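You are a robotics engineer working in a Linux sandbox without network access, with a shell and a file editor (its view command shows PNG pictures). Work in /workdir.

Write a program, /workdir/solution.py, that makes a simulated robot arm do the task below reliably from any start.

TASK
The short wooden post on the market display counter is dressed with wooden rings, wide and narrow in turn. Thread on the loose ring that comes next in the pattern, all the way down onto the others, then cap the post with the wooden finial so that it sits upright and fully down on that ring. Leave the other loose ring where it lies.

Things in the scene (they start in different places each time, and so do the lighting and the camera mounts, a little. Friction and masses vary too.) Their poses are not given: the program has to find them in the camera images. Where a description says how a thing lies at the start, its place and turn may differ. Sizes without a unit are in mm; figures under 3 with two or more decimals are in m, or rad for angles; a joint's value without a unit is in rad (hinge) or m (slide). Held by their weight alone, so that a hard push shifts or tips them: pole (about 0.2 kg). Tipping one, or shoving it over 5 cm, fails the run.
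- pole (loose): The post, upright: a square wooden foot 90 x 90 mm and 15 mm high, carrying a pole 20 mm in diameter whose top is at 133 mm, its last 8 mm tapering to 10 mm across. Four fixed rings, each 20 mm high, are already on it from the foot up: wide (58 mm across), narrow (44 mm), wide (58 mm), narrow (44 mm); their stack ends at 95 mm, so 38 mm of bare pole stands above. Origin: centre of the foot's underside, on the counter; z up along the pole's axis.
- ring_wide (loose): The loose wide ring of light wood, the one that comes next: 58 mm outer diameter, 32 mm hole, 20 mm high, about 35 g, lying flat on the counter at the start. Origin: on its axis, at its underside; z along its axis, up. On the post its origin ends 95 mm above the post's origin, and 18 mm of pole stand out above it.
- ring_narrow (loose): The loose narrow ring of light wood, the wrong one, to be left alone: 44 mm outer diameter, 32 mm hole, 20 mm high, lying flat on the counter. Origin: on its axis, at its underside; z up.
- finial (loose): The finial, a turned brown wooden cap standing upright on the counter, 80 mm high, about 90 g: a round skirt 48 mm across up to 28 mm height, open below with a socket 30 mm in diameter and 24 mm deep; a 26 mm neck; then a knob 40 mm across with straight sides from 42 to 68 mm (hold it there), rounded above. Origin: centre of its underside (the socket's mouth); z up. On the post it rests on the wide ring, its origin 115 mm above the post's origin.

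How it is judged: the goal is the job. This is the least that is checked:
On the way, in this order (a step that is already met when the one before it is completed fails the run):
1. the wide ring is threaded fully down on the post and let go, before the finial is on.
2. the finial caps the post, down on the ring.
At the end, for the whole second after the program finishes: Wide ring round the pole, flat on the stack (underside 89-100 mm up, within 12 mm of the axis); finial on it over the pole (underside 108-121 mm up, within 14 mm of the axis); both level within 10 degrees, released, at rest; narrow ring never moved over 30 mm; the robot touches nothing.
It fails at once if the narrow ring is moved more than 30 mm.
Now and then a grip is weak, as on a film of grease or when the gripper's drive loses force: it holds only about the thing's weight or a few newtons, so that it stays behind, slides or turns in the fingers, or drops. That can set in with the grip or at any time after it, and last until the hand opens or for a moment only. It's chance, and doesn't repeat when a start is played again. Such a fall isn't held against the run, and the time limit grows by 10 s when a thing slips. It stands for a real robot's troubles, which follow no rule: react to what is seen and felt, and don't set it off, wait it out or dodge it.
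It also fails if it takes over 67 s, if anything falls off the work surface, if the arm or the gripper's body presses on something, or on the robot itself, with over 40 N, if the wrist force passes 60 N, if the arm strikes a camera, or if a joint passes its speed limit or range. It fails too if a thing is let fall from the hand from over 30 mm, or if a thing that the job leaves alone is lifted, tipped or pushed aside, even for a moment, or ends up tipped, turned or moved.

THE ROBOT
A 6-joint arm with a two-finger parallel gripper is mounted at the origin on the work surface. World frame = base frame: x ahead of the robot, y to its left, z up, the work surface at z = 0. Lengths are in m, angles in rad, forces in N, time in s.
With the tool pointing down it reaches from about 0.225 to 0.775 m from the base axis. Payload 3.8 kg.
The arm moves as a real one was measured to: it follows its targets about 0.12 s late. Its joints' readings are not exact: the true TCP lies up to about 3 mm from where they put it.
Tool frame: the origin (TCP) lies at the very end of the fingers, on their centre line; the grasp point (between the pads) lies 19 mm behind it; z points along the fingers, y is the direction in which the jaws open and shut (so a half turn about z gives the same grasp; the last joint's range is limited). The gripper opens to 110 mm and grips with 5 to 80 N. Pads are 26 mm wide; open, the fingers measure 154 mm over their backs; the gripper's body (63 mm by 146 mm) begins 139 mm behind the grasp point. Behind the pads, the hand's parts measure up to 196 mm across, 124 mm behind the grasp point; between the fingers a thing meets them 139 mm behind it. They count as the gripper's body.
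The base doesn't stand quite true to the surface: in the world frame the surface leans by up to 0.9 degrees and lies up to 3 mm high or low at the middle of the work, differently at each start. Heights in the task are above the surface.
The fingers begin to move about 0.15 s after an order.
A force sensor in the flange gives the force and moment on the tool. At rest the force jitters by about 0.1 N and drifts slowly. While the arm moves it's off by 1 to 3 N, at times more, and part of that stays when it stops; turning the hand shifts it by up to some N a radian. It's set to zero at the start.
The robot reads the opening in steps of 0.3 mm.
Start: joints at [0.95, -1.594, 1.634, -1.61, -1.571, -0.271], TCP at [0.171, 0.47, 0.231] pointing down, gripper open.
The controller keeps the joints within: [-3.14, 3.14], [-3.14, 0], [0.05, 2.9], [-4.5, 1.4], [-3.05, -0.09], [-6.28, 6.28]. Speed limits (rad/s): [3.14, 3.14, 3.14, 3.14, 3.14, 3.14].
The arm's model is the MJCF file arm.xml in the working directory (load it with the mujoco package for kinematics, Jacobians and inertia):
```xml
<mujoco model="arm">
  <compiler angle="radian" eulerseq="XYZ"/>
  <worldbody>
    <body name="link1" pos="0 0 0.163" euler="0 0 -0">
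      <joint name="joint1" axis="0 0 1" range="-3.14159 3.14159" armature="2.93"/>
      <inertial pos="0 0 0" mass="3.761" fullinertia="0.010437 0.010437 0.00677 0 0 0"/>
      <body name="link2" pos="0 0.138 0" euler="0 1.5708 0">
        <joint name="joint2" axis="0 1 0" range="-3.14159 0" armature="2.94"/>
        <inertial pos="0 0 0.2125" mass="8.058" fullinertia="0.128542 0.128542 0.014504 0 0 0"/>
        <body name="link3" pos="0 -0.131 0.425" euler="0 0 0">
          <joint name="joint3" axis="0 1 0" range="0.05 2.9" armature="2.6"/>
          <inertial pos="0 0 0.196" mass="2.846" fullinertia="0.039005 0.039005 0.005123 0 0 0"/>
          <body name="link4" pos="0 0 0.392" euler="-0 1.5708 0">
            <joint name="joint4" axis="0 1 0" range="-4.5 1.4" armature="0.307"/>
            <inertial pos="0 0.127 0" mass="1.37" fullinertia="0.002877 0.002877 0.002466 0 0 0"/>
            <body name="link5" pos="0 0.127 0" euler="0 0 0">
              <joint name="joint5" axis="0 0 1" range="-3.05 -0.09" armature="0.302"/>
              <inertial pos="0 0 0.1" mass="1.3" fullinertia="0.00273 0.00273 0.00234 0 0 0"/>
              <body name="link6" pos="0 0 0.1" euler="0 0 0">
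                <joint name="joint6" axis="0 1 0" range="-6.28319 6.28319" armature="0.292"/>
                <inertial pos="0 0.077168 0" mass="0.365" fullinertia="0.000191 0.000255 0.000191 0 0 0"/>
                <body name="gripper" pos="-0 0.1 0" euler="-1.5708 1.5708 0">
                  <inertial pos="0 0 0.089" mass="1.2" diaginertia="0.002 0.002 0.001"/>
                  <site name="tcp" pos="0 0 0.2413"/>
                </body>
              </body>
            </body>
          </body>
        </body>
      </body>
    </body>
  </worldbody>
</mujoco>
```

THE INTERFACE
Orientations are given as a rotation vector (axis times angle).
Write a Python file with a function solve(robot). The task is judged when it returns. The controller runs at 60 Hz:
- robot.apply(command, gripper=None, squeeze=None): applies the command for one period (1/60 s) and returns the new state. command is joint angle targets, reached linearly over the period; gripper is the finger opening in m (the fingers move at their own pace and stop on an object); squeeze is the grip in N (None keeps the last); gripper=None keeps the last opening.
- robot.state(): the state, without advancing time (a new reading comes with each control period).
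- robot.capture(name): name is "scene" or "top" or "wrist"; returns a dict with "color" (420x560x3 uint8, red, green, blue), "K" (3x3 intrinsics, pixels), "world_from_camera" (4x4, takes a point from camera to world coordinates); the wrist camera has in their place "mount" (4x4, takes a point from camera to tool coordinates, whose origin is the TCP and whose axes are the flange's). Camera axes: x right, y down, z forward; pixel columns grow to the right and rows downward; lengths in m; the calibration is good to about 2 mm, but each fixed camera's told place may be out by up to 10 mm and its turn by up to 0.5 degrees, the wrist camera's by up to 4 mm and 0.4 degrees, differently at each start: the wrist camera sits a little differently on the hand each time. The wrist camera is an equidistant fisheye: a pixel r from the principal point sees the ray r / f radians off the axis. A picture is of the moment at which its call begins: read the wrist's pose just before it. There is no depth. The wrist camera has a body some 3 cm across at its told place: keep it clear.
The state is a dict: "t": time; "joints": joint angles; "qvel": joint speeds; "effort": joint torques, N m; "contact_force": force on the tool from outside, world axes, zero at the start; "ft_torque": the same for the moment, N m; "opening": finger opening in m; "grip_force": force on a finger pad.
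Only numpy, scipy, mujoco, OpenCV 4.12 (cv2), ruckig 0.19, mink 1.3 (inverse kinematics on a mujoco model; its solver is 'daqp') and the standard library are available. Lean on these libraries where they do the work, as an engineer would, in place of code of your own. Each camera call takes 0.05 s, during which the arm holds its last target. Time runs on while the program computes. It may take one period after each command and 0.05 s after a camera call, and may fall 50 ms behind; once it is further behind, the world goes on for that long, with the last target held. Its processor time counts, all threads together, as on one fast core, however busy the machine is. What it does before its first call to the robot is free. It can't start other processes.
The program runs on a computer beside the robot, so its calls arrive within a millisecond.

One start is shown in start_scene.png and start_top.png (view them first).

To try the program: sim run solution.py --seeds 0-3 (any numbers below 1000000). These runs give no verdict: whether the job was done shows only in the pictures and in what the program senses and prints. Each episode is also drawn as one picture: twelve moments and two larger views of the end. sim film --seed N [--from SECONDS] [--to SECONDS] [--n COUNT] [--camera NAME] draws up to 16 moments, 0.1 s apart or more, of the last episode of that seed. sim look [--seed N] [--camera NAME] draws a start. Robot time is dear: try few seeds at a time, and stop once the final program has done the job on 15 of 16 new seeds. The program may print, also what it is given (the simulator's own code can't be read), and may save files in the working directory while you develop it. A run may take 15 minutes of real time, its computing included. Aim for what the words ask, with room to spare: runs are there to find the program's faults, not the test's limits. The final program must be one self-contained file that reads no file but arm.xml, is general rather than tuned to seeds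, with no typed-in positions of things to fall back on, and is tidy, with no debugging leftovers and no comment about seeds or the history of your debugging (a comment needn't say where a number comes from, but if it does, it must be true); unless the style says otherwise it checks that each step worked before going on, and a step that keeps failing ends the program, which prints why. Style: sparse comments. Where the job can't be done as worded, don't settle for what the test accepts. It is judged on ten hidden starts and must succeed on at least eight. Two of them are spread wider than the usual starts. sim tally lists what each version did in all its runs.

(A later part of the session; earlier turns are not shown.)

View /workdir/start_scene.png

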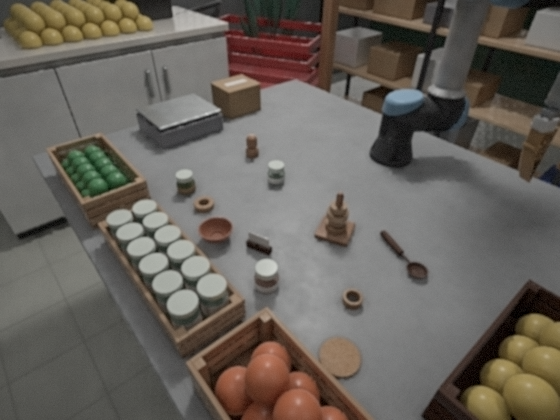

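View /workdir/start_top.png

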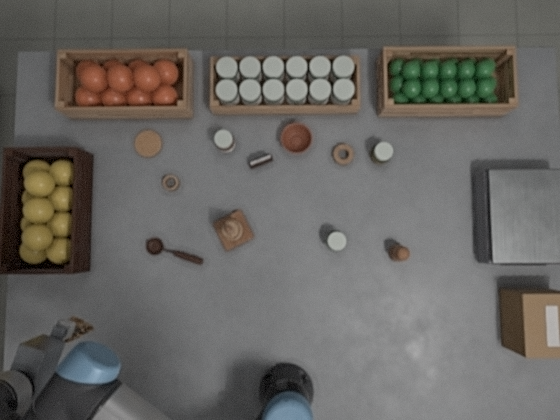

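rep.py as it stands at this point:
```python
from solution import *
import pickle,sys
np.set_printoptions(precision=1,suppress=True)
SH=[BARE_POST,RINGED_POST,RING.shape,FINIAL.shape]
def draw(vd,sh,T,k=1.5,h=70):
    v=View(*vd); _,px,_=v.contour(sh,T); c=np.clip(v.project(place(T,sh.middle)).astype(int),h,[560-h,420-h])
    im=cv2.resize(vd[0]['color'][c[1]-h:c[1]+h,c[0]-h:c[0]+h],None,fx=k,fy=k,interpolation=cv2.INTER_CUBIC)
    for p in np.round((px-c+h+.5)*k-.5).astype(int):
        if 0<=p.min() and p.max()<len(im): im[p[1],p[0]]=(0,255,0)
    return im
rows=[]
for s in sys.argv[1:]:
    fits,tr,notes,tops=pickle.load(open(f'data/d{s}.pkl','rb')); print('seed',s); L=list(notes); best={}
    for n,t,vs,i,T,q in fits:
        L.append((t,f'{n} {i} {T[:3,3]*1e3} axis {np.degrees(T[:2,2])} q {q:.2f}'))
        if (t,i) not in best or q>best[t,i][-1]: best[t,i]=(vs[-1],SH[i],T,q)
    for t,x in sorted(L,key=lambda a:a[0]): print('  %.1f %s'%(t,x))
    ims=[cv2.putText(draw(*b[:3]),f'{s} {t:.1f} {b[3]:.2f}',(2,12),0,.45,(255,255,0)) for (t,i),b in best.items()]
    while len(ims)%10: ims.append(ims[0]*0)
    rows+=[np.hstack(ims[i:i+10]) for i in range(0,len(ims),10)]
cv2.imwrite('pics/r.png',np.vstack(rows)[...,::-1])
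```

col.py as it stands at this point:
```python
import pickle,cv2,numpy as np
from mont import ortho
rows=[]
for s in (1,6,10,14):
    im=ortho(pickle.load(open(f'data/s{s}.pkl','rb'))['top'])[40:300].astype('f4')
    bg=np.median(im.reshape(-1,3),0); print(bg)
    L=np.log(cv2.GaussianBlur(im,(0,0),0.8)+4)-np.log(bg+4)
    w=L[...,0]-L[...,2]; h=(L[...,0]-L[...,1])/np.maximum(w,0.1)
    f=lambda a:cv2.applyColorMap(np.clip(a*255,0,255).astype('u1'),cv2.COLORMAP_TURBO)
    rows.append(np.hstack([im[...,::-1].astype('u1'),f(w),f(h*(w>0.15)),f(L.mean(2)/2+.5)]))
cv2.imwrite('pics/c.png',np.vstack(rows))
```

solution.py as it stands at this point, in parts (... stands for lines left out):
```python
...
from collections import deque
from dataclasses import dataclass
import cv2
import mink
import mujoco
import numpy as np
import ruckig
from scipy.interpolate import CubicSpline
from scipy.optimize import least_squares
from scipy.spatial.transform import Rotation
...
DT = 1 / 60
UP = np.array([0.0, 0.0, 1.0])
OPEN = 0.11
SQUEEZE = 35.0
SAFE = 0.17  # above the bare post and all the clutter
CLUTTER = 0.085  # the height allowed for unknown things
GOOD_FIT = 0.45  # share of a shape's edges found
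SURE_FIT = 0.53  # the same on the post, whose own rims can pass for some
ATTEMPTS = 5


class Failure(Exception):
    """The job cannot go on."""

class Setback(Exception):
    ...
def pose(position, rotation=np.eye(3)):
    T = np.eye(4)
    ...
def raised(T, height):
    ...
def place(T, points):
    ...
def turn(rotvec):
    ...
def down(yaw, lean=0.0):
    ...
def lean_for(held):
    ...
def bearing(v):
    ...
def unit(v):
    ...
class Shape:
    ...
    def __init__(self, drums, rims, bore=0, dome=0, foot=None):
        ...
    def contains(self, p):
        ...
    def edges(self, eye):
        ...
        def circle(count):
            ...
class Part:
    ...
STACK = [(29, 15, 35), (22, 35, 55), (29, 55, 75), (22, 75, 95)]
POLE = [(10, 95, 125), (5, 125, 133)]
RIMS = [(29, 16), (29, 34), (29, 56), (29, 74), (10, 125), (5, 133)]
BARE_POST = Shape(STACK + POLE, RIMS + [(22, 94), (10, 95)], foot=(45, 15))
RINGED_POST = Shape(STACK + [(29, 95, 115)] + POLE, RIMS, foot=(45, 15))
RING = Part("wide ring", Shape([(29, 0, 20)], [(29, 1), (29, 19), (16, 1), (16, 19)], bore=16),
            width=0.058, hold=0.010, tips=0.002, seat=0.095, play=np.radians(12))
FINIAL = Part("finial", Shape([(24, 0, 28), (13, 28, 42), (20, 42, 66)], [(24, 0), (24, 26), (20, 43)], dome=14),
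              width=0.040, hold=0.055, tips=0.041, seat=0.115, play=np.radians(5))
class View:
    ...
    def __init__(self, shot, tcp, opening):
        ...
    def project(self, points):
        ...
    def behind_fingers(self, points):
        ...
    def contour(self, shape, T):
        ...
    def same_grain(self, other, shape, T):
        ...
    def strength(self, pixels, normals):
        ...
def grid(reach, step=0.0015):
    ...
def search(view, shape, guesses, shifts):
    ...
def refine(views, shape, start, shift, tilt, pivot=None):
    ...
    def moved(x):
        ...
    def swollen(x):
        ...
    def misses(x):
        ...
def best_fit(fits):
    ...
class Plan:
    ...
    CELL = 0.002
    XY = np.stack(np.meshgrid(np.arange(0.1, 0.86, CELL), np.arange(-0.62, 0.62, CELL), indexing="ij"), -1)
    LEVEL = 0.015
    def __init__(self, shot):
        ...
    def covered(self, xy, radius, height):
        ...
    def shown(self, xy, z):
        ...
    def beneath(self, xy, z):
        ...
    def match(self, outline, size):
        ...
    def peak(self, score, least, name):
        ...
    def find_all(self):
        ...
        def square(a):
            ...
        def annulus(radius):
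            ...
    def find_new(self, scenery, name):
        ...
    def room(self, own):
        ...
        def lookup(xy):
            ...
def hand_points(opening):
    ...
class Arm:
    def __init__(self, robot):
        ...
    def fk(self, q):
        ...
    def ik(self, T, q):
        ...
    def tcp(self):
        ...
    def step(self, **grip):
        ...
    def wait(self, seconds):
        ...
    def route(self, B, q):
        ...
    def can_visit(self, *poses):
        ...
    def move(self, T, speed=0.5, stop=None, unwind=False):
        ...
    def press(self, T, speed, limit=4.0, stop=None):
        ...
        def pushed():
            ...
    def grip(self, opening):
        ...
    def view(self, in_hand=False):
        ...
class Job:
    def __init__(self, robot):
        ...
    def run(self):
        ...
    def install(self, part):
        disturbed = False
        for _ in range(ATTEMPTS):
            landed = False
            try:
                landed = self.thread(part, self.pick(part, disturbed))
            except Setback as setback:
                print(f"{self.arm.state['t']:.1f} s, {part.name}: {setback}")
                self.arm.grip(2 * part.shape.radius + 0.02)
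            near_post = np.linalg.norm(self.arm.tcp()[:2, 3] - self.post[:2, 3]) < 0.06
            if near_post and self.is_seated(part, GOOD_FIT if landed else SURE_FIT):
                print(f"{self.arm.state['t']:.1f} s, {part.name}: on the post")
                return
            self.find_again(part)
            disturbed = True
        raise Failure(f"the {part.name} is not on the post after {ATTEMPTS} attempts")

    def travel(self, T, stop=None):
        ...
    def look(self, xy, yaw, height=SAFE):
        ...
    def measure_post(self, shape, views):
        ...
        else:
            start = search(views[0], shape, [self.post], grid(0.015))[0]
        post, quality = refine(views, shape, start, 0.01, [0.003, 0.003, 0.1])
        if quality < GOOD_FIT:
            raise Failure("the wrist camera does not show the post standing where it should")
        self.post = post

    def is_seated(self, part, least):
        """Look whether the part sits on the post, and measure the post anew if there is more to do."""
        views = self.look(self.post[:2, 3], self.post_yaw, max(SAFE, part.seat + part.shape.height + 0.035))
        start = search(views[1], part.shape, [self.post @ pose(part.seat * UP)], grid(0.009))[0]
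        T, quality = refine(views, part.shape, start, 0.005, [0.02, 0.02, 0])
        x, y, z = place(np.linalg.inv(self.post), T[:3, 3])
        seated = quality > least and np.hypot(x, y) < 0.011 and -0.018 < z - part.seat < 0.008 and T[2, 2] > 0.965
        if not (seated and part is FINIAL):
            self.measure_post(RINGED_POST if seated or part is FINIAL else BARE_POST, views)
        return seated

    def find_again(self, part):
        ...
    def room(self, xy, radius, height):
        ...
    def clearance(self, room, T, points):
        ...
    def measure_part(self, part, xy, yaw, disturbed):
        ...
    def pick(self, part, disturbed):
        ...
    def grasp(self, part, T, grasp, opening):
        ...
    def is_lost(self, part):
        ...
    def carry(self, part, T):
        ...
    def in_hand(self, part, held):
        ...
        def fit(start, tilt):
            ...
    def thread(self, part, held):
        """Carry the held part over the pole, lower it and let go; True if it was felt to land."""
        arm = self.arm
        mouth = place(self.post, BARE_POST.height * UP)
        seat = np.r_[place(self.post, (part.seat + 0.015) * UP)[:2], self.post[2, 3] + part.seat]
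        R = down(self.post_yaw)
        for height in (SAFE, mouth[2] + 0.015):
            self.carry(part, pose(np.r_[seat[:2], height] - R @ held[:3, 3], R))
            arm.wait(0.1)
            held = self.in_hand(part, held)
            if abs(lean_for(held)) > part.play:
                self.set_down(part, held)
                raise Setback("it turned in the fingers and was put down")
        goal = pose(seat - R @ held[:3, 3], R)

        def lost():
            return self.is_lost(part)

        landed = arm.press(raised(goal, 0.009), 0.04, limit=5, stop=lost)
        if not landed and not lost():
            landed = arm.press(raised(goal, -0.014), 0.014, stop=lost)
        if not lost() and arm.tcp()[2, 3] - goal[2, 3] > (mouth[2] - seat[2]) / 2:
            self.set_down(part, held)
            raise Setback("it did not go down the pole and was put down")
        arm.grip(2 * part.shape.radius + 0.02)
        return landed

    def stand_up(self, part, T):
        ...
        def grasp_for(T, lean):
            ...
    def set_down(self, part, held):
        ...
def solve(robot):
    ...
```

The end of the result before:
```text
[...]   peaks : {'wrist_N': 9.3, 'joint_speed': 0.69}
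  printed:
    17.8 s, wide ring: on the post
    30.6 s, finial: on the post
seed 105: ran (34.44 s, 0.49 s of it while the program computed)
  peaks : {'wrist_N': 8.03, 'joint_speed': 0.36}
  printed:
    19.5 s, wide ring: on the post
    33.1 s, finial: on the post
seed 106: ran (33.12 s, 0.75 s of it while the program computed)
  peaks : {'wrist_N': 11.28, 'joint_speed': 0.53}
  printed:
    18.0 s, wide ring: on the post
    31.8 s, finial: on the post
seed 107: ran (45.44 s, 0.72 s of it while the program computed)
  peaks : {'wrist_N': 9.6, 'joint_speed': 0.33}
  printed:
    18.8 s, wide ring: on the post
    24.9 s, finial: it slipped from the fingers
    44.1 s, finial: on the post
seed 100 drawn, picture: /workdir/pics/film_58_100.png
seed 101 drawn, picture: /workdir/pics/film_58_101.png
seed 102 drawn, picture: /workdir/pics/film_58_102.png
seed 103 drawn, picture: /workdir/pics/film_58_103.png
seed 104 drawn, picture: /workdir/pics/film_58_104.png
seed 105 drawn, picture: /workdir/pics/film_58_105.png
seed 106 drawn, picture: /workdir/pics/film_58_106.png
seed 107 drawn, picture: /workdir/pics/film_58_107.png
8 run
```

```bash
cd /workdir; python rep.py 41 | tail -12; ls pics | grep _41; cp pics/film_*_41.png pics/w.png
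```

View /workdir/pics/r.png

View /workdir/pics/w.png

```text
  39.7 press True z-goal 8.4
  40.2 grasp 3 [51.1 -1.3  6.8] axis [-51.9  -0. ] q 0.85
  45.9 press False z-goal 0.3
  47.5 press True z-goal 15.8
  52.2 measure_part 3 [376.3 -20.2  -2.2] axis [0. 0.] q 0.62
  52.2 measure_part 3 [376.7 -20.4   2.6] axis [0. 0.] q 0.64
  54.0 press False z-goal 0.3
  54.4 grasp 3 [-1.4 -2.3 41. ] axis [0. 0.] q 0.65
  58.5 press False z-goal 0.0
  59.6 press True z-goal 14.7
  62.7 is_seated 3 [ 558.7 -387.9  112.9] axis [-0.8  1.2] q 0.53
  62.7 measure_post 1 [ 547.9 -380.3    4.6] axis [0.8 0.3] q 0.68
film_50_41.png
```

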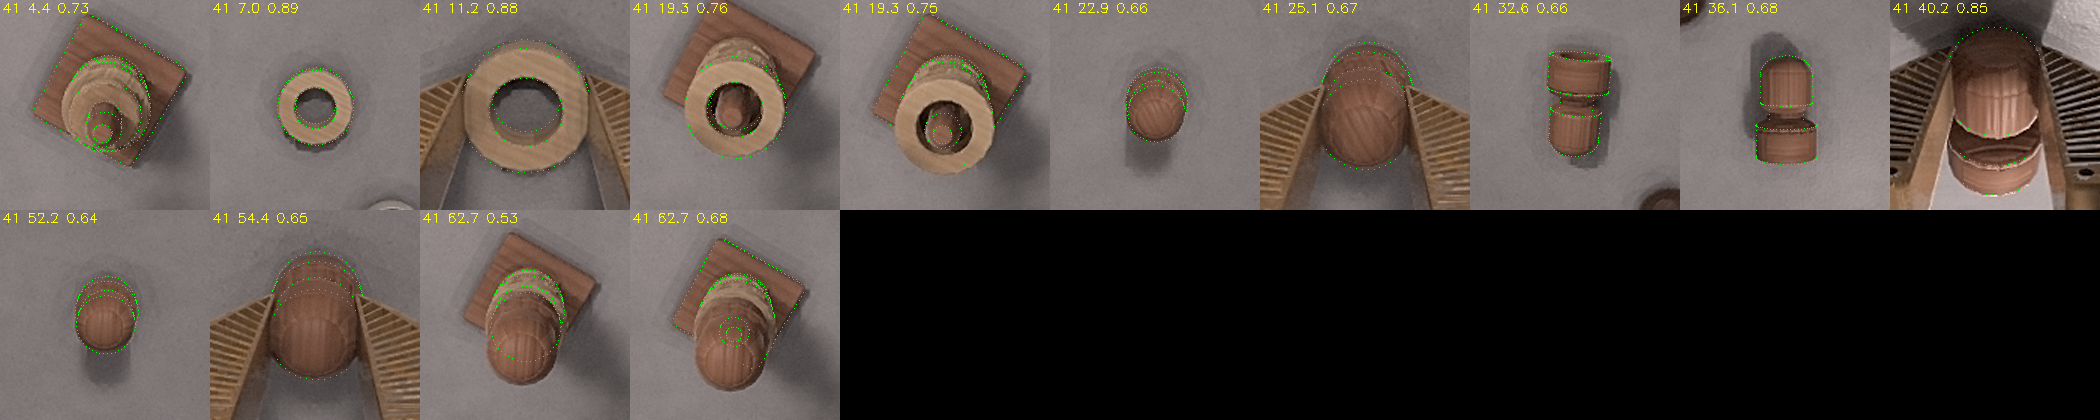

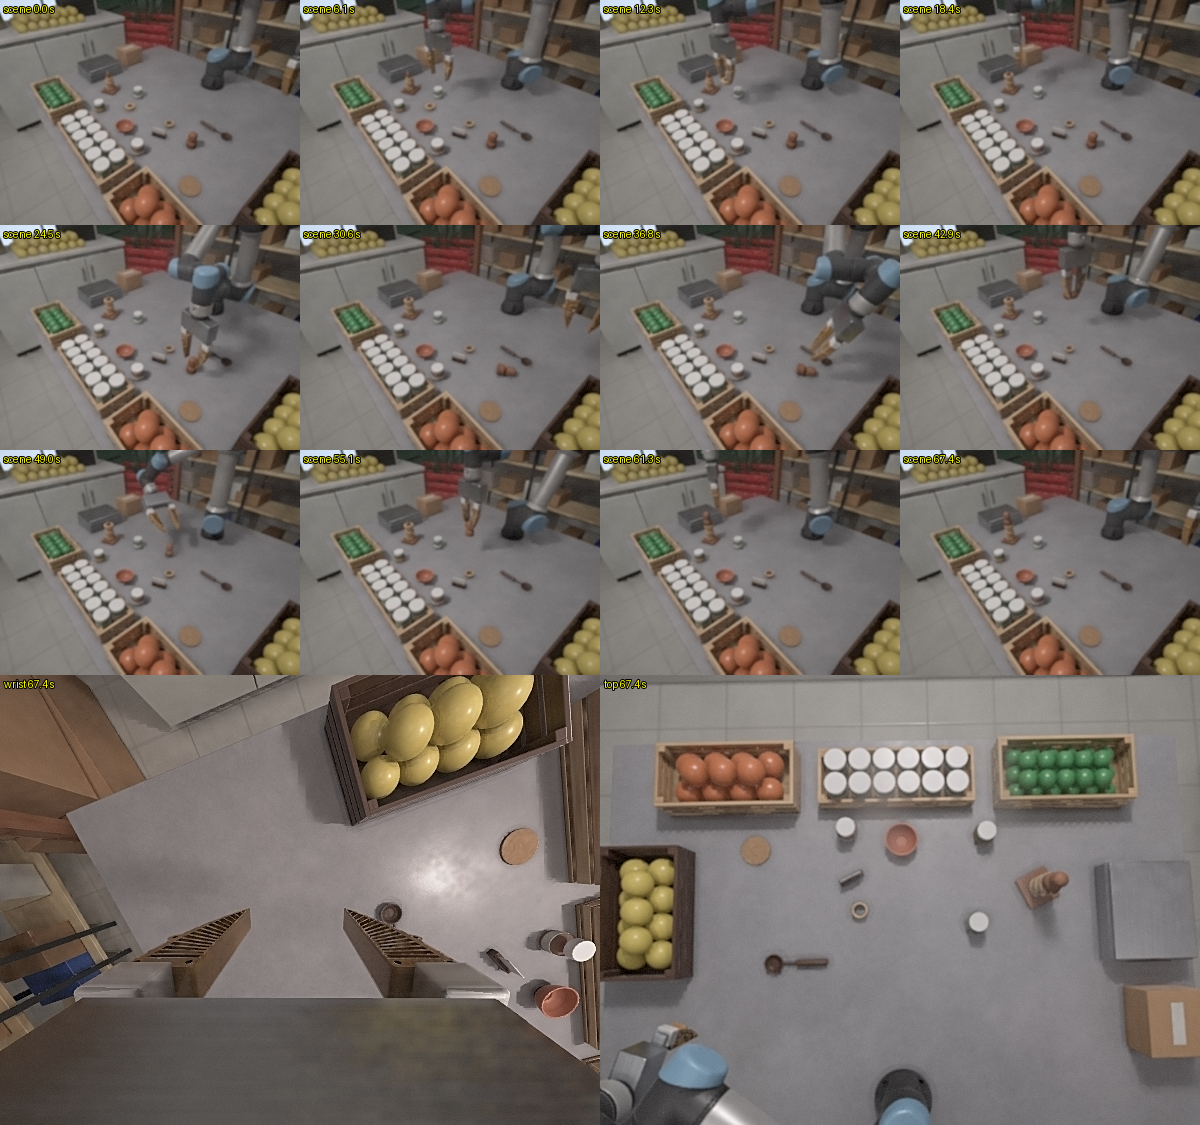

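```bash
cd /workdir; cat > ts.py <<'E'
from solution import *
import pickle,glob
out={}
for f in sorted(glob.glob('data/d*.pkl')):
    fits=pickle.load(open(f,'rb'))[0]; P=fits[0][4]; cases=[(RING,0,fits[0][2],P)]; S=[k for k,x in enumerate(fits) if x[0]=='is_seated']
    for k,x in enumerate(fits):
        if x[0]=='is_seated':
            part=RING if x[3]==2 else FINIAL
            present=k==max(j for j in S if fits[j][3]==x[3]) and not (f.endswith('d20.pkl') and 0)
            cases.append((part,int(present),x[2],P))
            if part is RING and present: cases.append((FINIAL,0,x[2],P))
        if x[0]=='measure_post': P=x[4]
    for part,pres,vs,P in cases:
        V=[View(*x) for x in vs]; E=P@pose(part.seat*UP)
        for name,starts in (('old',search(V[1],part.shape,[E],grid(.009))),('new',[E]+[search(v,part.shape,[E],grid(.0045))[0] for v in V])):
            T,q=best_fit(refine(V,part.shape,s,.005,[.02,.02,0]) for s in starts); d=(place(np.linalg.inv(P),T[:3,3])-part.seat*UP)*1e3
            out.setdefault((part.name,pres,name),[]).append((q,np.hypot(*d[:2]),d[2],np.degrees(np.arccos(T[2,2]))))
for k,v in sorted(out.items()):
    v=np.array(v); print(k,len(v),'min',v.min(0).round(2),'max',v.max(0).round(2),np.sort(v[:,0])[[0,1,2,-3,-2,-1]].round(2))
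E
python ts.py
```

```text
('finial', 0, 'new') 23 min [  0.37   0.42 -14.94   0.62] max [ 0.59  3.67 11.62  3.6 ] [0.37 0.4  0.41 0.57 0.58 0.59]
('finial', 0, 'old') 23 min [  0.3    4.65 -17.45   0.71] max [ 0.46 15.22  4.02  4.53] [0.3  0.32 0.33 0.44 0.46 0.46]
('finial', 1, 'new') 21 min [  0.61   0.42 -11.81   0.23] max [0.83 6.08 3.37 5.18] [0.61 0.64 0.65 0.77 0.78 0.83]
('finial', 1, 'old') 21 min [ 0.5   0.54 -9.69  0.55] max [ 0.83 12.21  7.95  5.44] [0.5  0.53 0.57 0.77 0.78 0.83]
('wide ring', 0, 'new') 22 min [  0.34   1.77 -12.29   0.18] max [0.5  7.55 4.99 9.19] [0.34 0.39 0.39 0.47 0.47 0.5 ]
('wide ring', 0, 'old') 22 min [ 0.33  6.59 -7.04  0.15] max [ 0.5  11.22  9.06  6.34] [0.33 0.35 0.38 0.49 0.5  0.5 ]
('wide ring', 1, 'new') 21 min [0.67 0.09 0.28 0.45] max [0.88 2.87 3.65 7.61] [0.67 0.71 0.71 0.85 0.86 0.88]
('wide ring', 1, 'old') 21 min [0.65 0.09 0.28 0.41] max [0.88 2.87 3.79 7.61] [0.65 0.69 0.71 0.85 0.86 0.88]
```

```bash
cd /workdir; python - <<'E'
s=open('solution.py').read()
def rep(a,b):
    global s
    assert s.count(a)==1,a
    s=s.replace(a,b)
a=s.index("    def is_seated"); b=s.index("        if not (seated and part is FINIAL)")
s=s[:a]+'''    def shows_on_post(self, part, views, least):
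        expected = self.post @ pose(part.seat * UP)
        starts = [expected] + [search(view, part.shape, [expected], grid(0.0045))[0] for view in views]
        T, quality = best_fit(refine(views, part.shape, start, 0.005, [0.02, 0.02, 0]) for start in starts)
        x, y, z = place(np.linalg.inv(expected), T[:3, 3])
        return quality > least and np.hypot(x, y) < 0.011 and -0.018 < z < 0.008 and T[2, 2] > 0.965

    def is_seated(self, part):
        """Look whether the part sits on the post, and measure the post anew if there is more to do."""
        views = self.look(self.post[:2, 3], self.post_yaw, max(SAFE, part.seat + part.shape.height + 0.035))
        seated = self.shows_on_post(RING, views, SURE_FIT)
        if part is FINIAL:
            # The stack's rims can pass for the finial's, so it must also hide the ring's top.
            seated = not seated and self.shows_on_post(FINIAL, views, GOOD_FIT)
'''+s[b:]
rep("SURE_FIT = 0.53  # the same on the post, whose own rims can pass for some","SURE_FIT = 0.58  # the same for the ring on the post, among the stack's rims")
rep("            landed = False\n","")
rep("landed = self.thread(","self.thread(")
rep("self.is_seated(part, GOOD_FIT if landed else SURE_FIT)","self.is_seated(part)")
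rep("lower it and let go; True if it was felt to land.","lower it until it lands and let go.")
rep('''        landed = arm.press(raised(goal, 0.009), 0.04, limit=5, stop=lost)
        if not landed and not lost():
            landed = arm.press(''','''        if not arm.press(raised(goal, 0.009), 0.04, limit=5, stop=lost) and not lost():
            arm.press(''')
rep("        return landed\n","")
open('solution.py','w').write(s)
s=open('ts.py').read()
s=s.replace("            if part is RING and present","            if part is FINIAL and present: cases.append((RING,-1,x[2],P))\n            if part is RING and present")
open('ts.py','w').write(s)
E
python ts.py | grep new
```

```text
('finial', 0, 'new') 23 min [  0.37   0.42 -14.94   0.62] max [ 0.59  3.67 11.62  3.6 ] [0.37 0.4  0.41 0.57 0.58 0.59]
('finial', 1, 'new') 21 min [  0.61   0.42 -11.81   0.23] max [0.83 6.08 3.37 5.18] [0.61 0.64 0.65 0.77 0.78 0.83]
('wide ring', -1, 'new') 21 min [  0.43   0.08 -16.79   0.45] max [0.61 2.84 7.   6.45] [0.43 0.46 0.46 0.57 0.58 0.61]
('wide ring', 0, 'new') 22 min [  0.34   1.77 -12.29   0.18] max [0.5  7.55 4.99 9.19] [0.34 0.39 0.39 0.47 0.47 0.5 ]
('wide ring', 1, 'new') 21 min [0.67 0.09 0.28 0.45] max [0.88 2.87 3.65 7.61] [0.67 0.71 0.71 0.85 0.86 0.88]
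```

```bash
cd /workdir; cat >> ts.py <<'E'
print('capped: finial-ring',np.sort(np.array(out['finial',1,'new'])[:,0]-np.array(out['wide ring',-1,'new'])[:,0]).round(2))
E
python ts.py | tail -2
python - <<'E'
from solution import *
import pickle,glob
D=[]
for f in sorted(glob.glob('data/d*.pkl')):
    fits=pickle.load(open(f,'rb'))[0]; P=fits[0][4]
    S=[k for k,x in enumerate(fits) if x[0]=='is_seated']
    for k,x in enumerate(fits):
        if x[0]=='is_seated' and ((x[3]==2 and k==max(j for j in S if fits[j][3]==2)) or (x[3]==3 and k!=S[-1])):
            V=[View(*v) for v in x[2]]; q=[]
            for part in (FINIAL,RING):
                E=P@pose(part.seat*UP); q.append(best_fit(refine(V,part.shape,s,.005,[.02,.02,0]) for s in [E]+[search(v,part.shape,[E],grid(.0045))[0] for v in V])[1])
            D.append(q[0]-q[1])
        if x[0]=='measure_post': P=x[4]
print('not capped',np.sort(D).round(2))
E
```

```text
capped: finial-ring [0.04 0.09 0.11 0.14 0.15 0.18 0.18 0.19 0.2  0.2  0.2  0.21 0.21 0.21
 0.23 0.24 0.26 0.28 0.31 0.32 0.35]
not capped [-0.49 -0.42 -0.39 -0.38 -0.33 -0.32 -0.3  -0.3  -0.29 -0.29 -0.28 -0.27
 -0.26 -0.26 -0.26 -0.26 -0.25 -0.24 -0.24 -0.23 -0.22 -0.22 -0.15]
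```

```bash
cd /workdir; python - <<'E'
s=open('solution.py').read()
def rep(a,b):
    global s
    assert s.count(a)==1,a
    s=s.replace(a,b)
rep("    def shows_on_post(self, part, views, least):\n","    def fit_on_post(self, part, views):\n        \"\"\"The share of the part's edges found at its seat; 0 if they put it elsewhere.\"\"\"\n")
rep("return quality > least and np.hypot(x, y) < 0.011 and -0.018 < z < 0.008 and T[2, 2] > 0.965","return quality if np.hypot(x, y) < 0.011 and -0.018 < z < 0.008 and T[2, 2] > 0.965 else 0.0")
a=s.index("        seated = self.shows_on_post(RING"); b=s.index("        if not (seated and part is FINIAL)")
s=s[:a]+'''        ring = self.fit_on_post(RING, views)
        # The stack's rims can pass for the finial's, so it must also fit better than the ring it hides.
        seated = ring > SURE_FIT if part is RING else self.fit_on_post(FINIAL, views) > max(ring, GOOD_FIT)
'''+s[b:]
open('solution.py','w').write(s)
E
python -m pyflakes solution.py 2>/dev/null; sim run solution.py --seeds 200-207 | sed 's/(forces smoothed.*limit)//' | grep -v printed
```

```text
seed 200: ran (32.7 s, 0.7 s of it while the program computed)
  peaks : {'wrist_N': 11.31, 'joint_speed': 0.45}
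    18.1 s, wide ring: on the post
    31.2 s, finial: on the post
seed 201: ran (33.38 s, 0.72 s of it while the program computed)
  peaks : {'wrist_N': 7.84, 'joint_speed': 0.59}
    18.6 s, wide ring: on the post
    31.9 s, finial: on the post
seed 202: ran (34.42 s, 0.73 s of it while the program computed)
  peaks : {'wrist_N': 7.85, 'joint_speed': 0.56}
    19.9 s, wide ring: on the post
    32.9 s, finial: on the post
seed 203: ran (34.91 s, 0.72 s of it while the program computed)
  peaks : {'wrist_N': 8.27, 'joint_speed': 0.31}
    19.2 s, wide ring: on the post
    33.4 s, finial: on the post
seed 204: ran (33.68 s, 0.68 s of it while the program computed)
  peaks : {'wrist_N': 8.67, 'joint_speed': 0.33}
    19.0 s, wide ring: on the post
    32.2 s, finial: on the post
seed 205: ran (36.22 s, 0.65 s of it while the program computed)
  peaks : {'wrist_N': 8.4, 'joint_speed': 0.31}
    20.4 s, wide ring: on the post
    34.7 s, finial: on the post
seed 206: ran (34.16 s, 0.89 s of it while the program computed)
  peaks : {'wrist_N': 8.35, 'joint_speed': 0.35}
    19.0 s, wide ring: on the post
    32.7 s, finial: on the post
seed 207: ran (32.99 s, 0.71 s of it while the program computed)
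  peaks : {'wrist_N': 12.61, 'joint_speed': 0.44}
    18.3 s, wide ring: on the post
    31.5 s, finial: on the post
seed 200 drawn, picture: /workdir/pics/film_66_200.png
seed 201 drawn, picture: /workdir/pics/film_66_201.png
seed 202 drawn, picture: /workdir/pics/film_66_202.png
seed 203 drawn, picture: /workdir/pics/film_66_203.png
seed 204 drawn, picture: /workdir/pics/film_66_204.png
seed 205 drawn, picture: /workdir/pics/film_66_205.png
seed 206 drawn, picture: /workdir/pics/film_66_206.png
seed 207 drawn, picture: /workdir/pics/film_66_207.png
8 run
```

```bash
cd /workdir; sim run solution.py --seeds 208-215 | sed 's/(forces smoothed.*limit)//' | grep -v -e printed -e drawn
python - <<'E'
import cv2,glob,numpy as np
I=[cv2.imread(glob.glob(f'pics/film_*_{s}.png')[0]) for s in range(200,216)]
cv2.imwrite('pics/w.png',np.vstack([np.hstack([np.vstack([cv2.resize(im[810:960,222:372],(250,250),interpolation=cv2.INTER_CUBIC),cv2.resize(im[470:660,940:1190],(250,190))]) for im in I[r*8:r*8+8]]) for r in range(2)]))
cv2.imwrite('pics/c.png',np.vstack([np.hstack([np.vstack([im[:225,:300],im[450:675,900:]]) for im in I[r*6:r*6+6]+[I[0]*0]*(2 if r==2 else 0)]) for r in range(3)]))
E
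```

View /workdir/pics/w.png

View /workdir/pics/c.png

```text
seed 208: ran (34.44 s, 0.71 s of it while the program computed)
  peaks : {'wrist_N': 9.72, 'joint_speed': 0.31}
    20.3 s, wide ring: on the post
    33.0 s, finial: on the post
seed 209: ran (34.43 s, 0.7 s of it while the program computed)
  peaks : {'wrist_N': 8.58, 'joint_speed': 0.35}
    19.3 s, wide ring: on the post
    33.0 s, finial: on the post
seed 210: ran (35.54 s, 0.72 s of it while the program computed)
  peaks : {'wrist_N': 10.11, 'joint_speed': 0.56}
    20.9 s, wide ring: on the post
    34.1 s, finial: on the post
seed 211: ran (33.8 s, 0.72 s of it while the program computed)
  peaks : {'wrist_N': 9.3, 'joint_speed': 0.33}
    18.9 s, wide ring: on the post
    32.3 s, finial: on the post
seed 212: ran (34.18 s, 0.66 s of it while the program computed)
  peaks : {'wrist_N': 8.49, 'joint_speed': 0.53}
    18.3 s, wide ring: on the post
    32.7 s, finial: on the post
seed 213: ran (33.81 s, 0.69 s of it while the program computed)
  peaks : {'wrist_N': 10.09, 'joint_speed': 0.33}
    19.0 s, wide ring: on the post
    32.3 s, finial: on the post
seed 214: ran (34.78 s, 0.68 s of it while the program computed)
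  peaks : {'wrist_N': 11.15, 'joint_speed': 0.54}
    18.7 s, wide ring: on the post
    33.3 s, finial: on the post
seed 215: ran (36.38 s, 0.94 s of it while the program computed)
  peaks : {'wrist_N': 7.67, 'joint_speed': 0.33}
    20.6 s, wide ring: on the post
    34.9 s, finial: on the post
8 run
```

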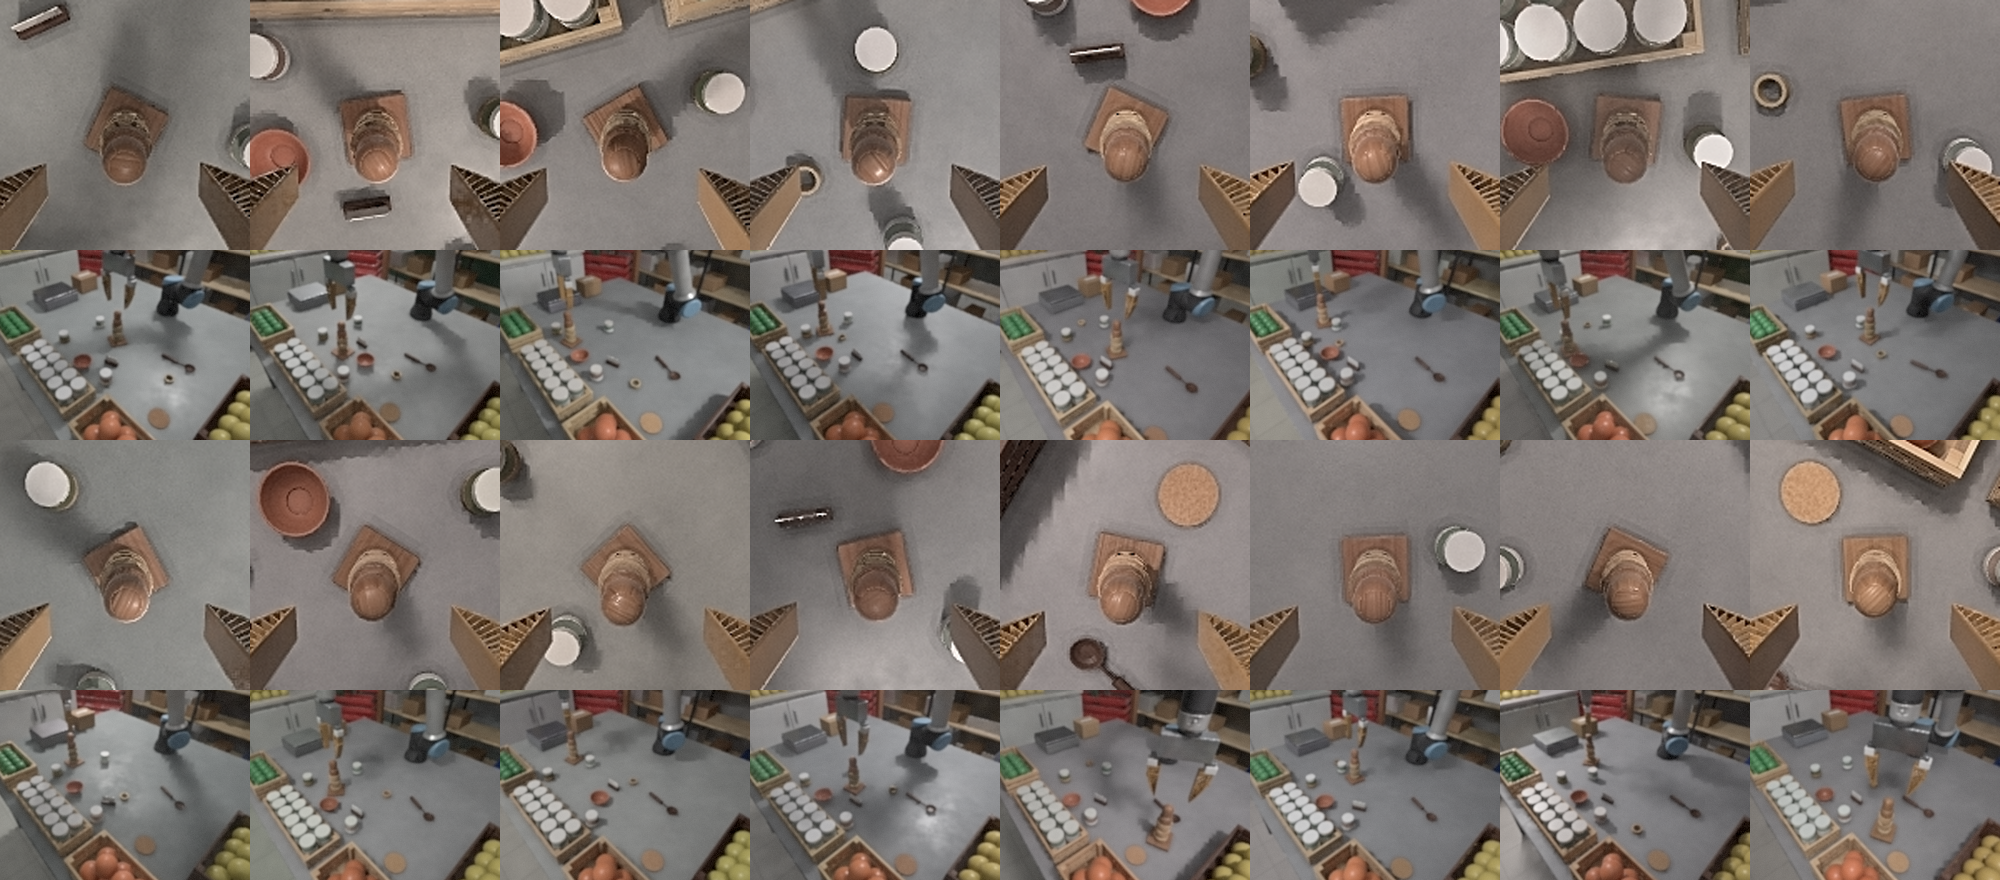

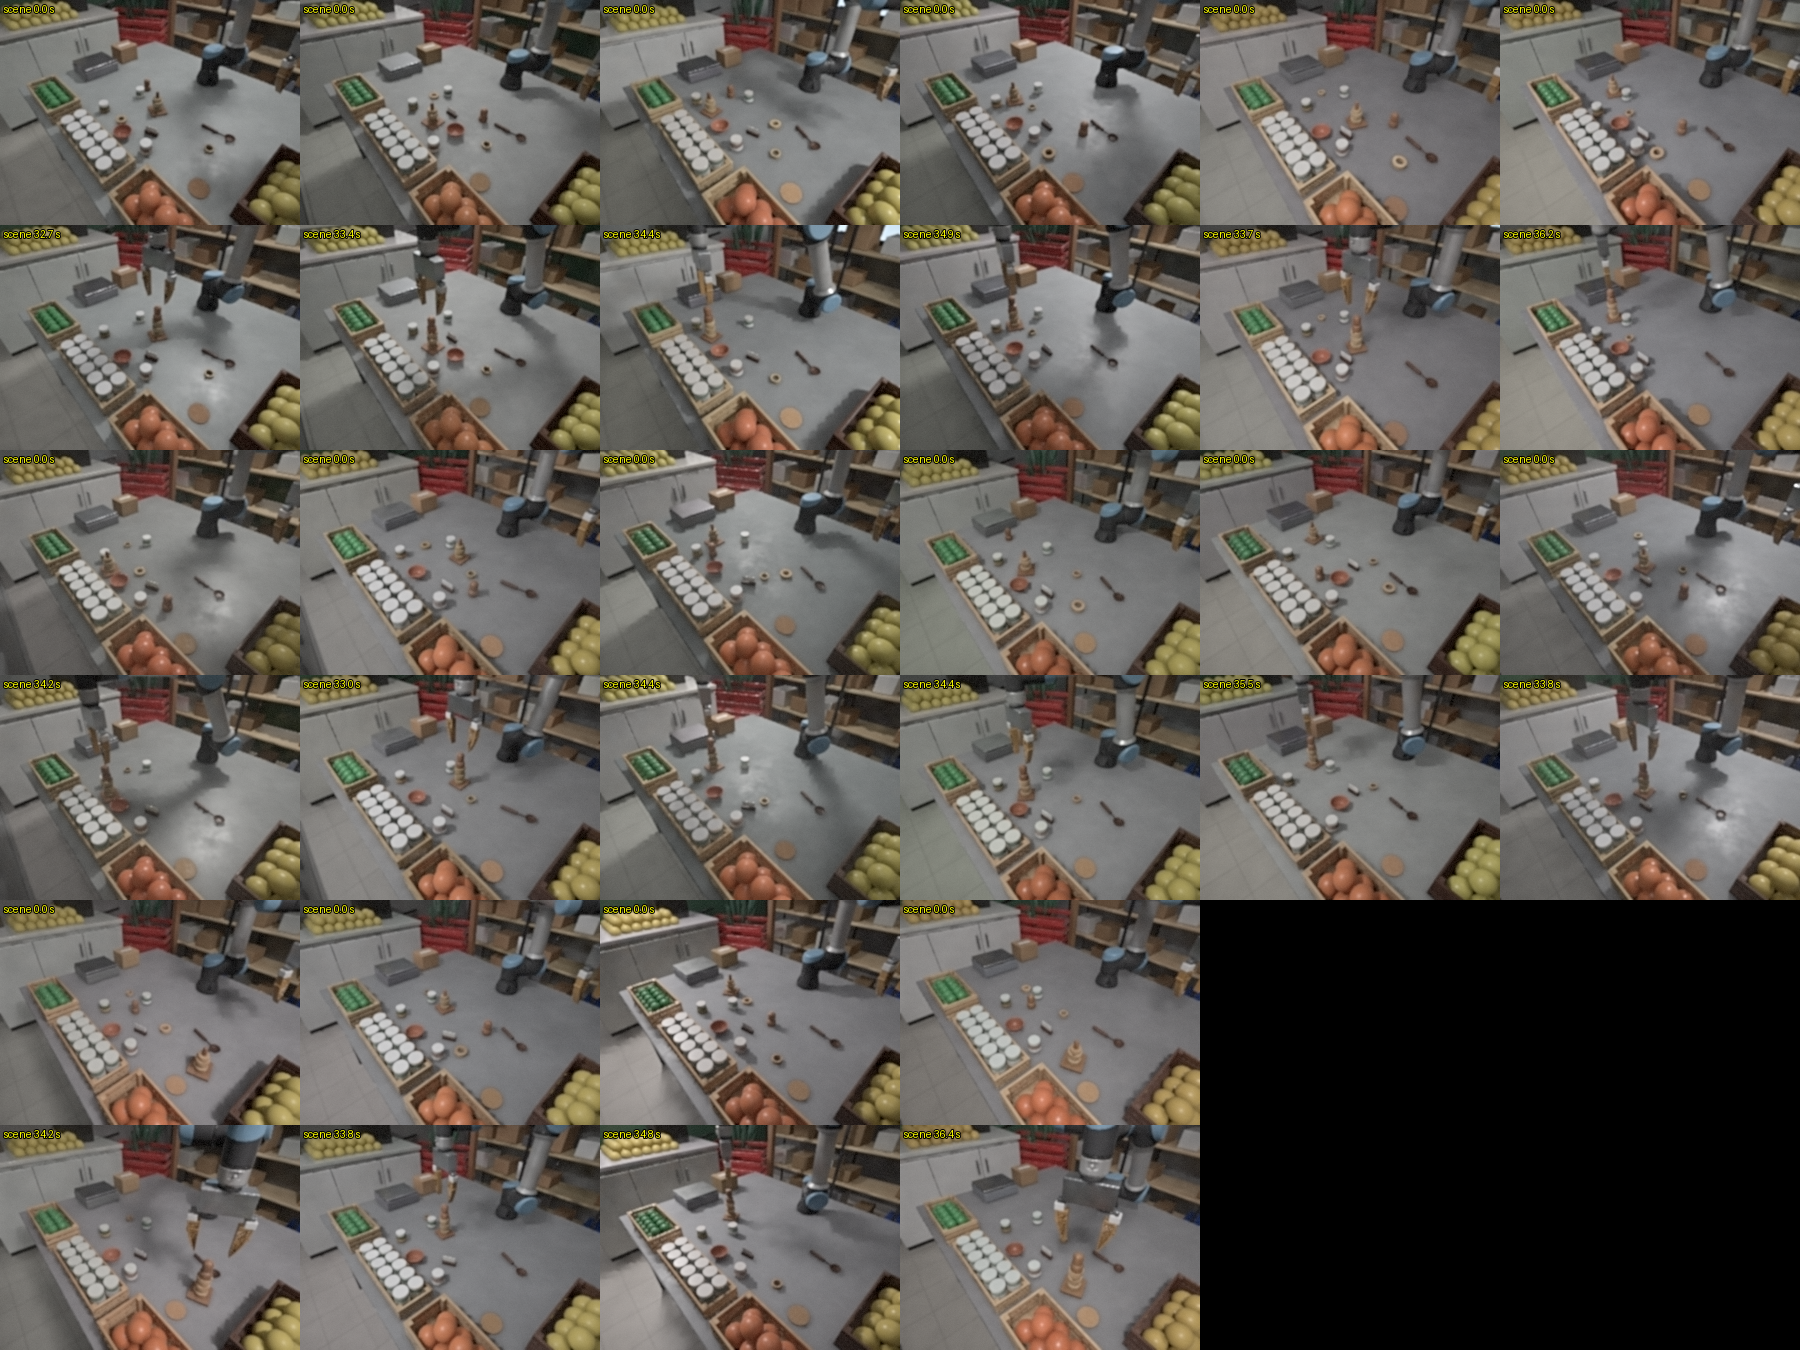

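```bash
cd /workdir; sim tally | tail -30; grep -n -i -e seed -e pickle -e 'open(' -e debug solution.py; grep -n '#' solution.py; wc -l solution.py; mkdir -p dev && mv p_*.py t*.py col.py grab.* mont.py show*.py plot.py rep.py slips.py harness.py dev.* data dev/ ; ls
```

```text
versions 1-1: 2 runs
version 2, grab.py: 20 runs, on seeds 0-19; peak wrist force 0 N, highest fall 0 mm, largest shift of a thing to be left alone 0 mm
version 3, t1.py: 3 runs, on seeds 0-2; peak wrist force 2 N, highest fall 0 mm, largest shift of a thing to be left alone 0 mm
version 4, t2.py: 3 runs, on seeds 0-1,7; peak wrist force 8 N, highest fall 0 mm, largest shift of a thing to be left alone 0 mm
version 5, dev.py: 4 runs, on seeds 3-4,9,11; peak wrist force 10 N, highest fall 0 mm, largest shift of a thing to be left alone 0 mm
version 6, dev.py: 2 runs, on seeds 20-21; peak wrist force 12 N, highest fall 105 mm, largest shift of a thing to be left alone 78 mm
version 7, dev.py: 2 runs, on seeds 22-23; peak wrist force 10 N, highest fall 139 mm, largest shift of a thing to be left alone 0 mm
version 8, dev.py: 2 runs, on seeds 20,24; peak wrist force 11 N, highest fall 153 mm, largest shift of a thing to be left alone 0 mm
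version 9, dev.py: 2 runs, on seeds 25-26; peak wrist force 10 N, highest fall 146 mm, largest shift of a thing to be left alone 0 mm
version 10, dev.py: 8 runs, on seeds 30-37; peak wrist force 11 N, highest fall 1 mm, largest shift of a thing to be left alone 0 mm
version 11, dev.py: 2 runs, on seeds 40-41; peak wrist force 12 N, highest fall 120 mm, largest shift of a thing to be left alone 0 mm
version 12, solution.py: 8 runs, on seeds 100-107; peak wrist force 12 N, highest fall 0 mm, largest shift of a thing to be left alone 0 mm
version 13, solution.py as it stands: 16 runs, on seeds 200-215; peak wrist force 13 N, highest fall 0 mm, largest shift of a thing to be left alone 0 mm
25:SAFE = 0.17  # above the bare post and all the clutter
26:CLUTTER = 0.085  # the height allowed for unknown things
27:GOOD_FIT = 0.45  # share of a shape's edges found
28:SURE_FIT = 0.58  # the same for the ring on the post, among the stack's rims
76:# Shapes
146:    width: float  # between the pads
147:    hold: float  # height of the pads' contact on the part
148:    tips: float  # height of the fingertips on the part
149:    seat: float  # height of its underside on the post
150:    play: float  # the tilt it can be threaded with
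164:# Wrist camera
173:        # Hue counts for more than brightness, which also changes at shadows and in the grain.
283:# Top camera
351:        # The finial is of the post's wood; the scoop's bowl is as big, but darker and redder.
369:        # A jar's glass hardly shows, so the ground under each bright lid is marked too.
375:        # A mere edge is most likely a shadow's.
385:# Arm
520:# The job
597:        # The stack's rims can pass for the finial's, so it must also fit better than the ring it hides.
644:            # Its glossy outline gives depth poorly, so the counter's height at the post counts too.
707:            # Edges are counted, since a share would favour poses that hide most of them.
783:                # The fingers point to the left of the arm, which keeps the hand clear of the forearm.
811 solution.py
arm.xml
dev
pics
solution.py
start_scene.png
start_top.png
```

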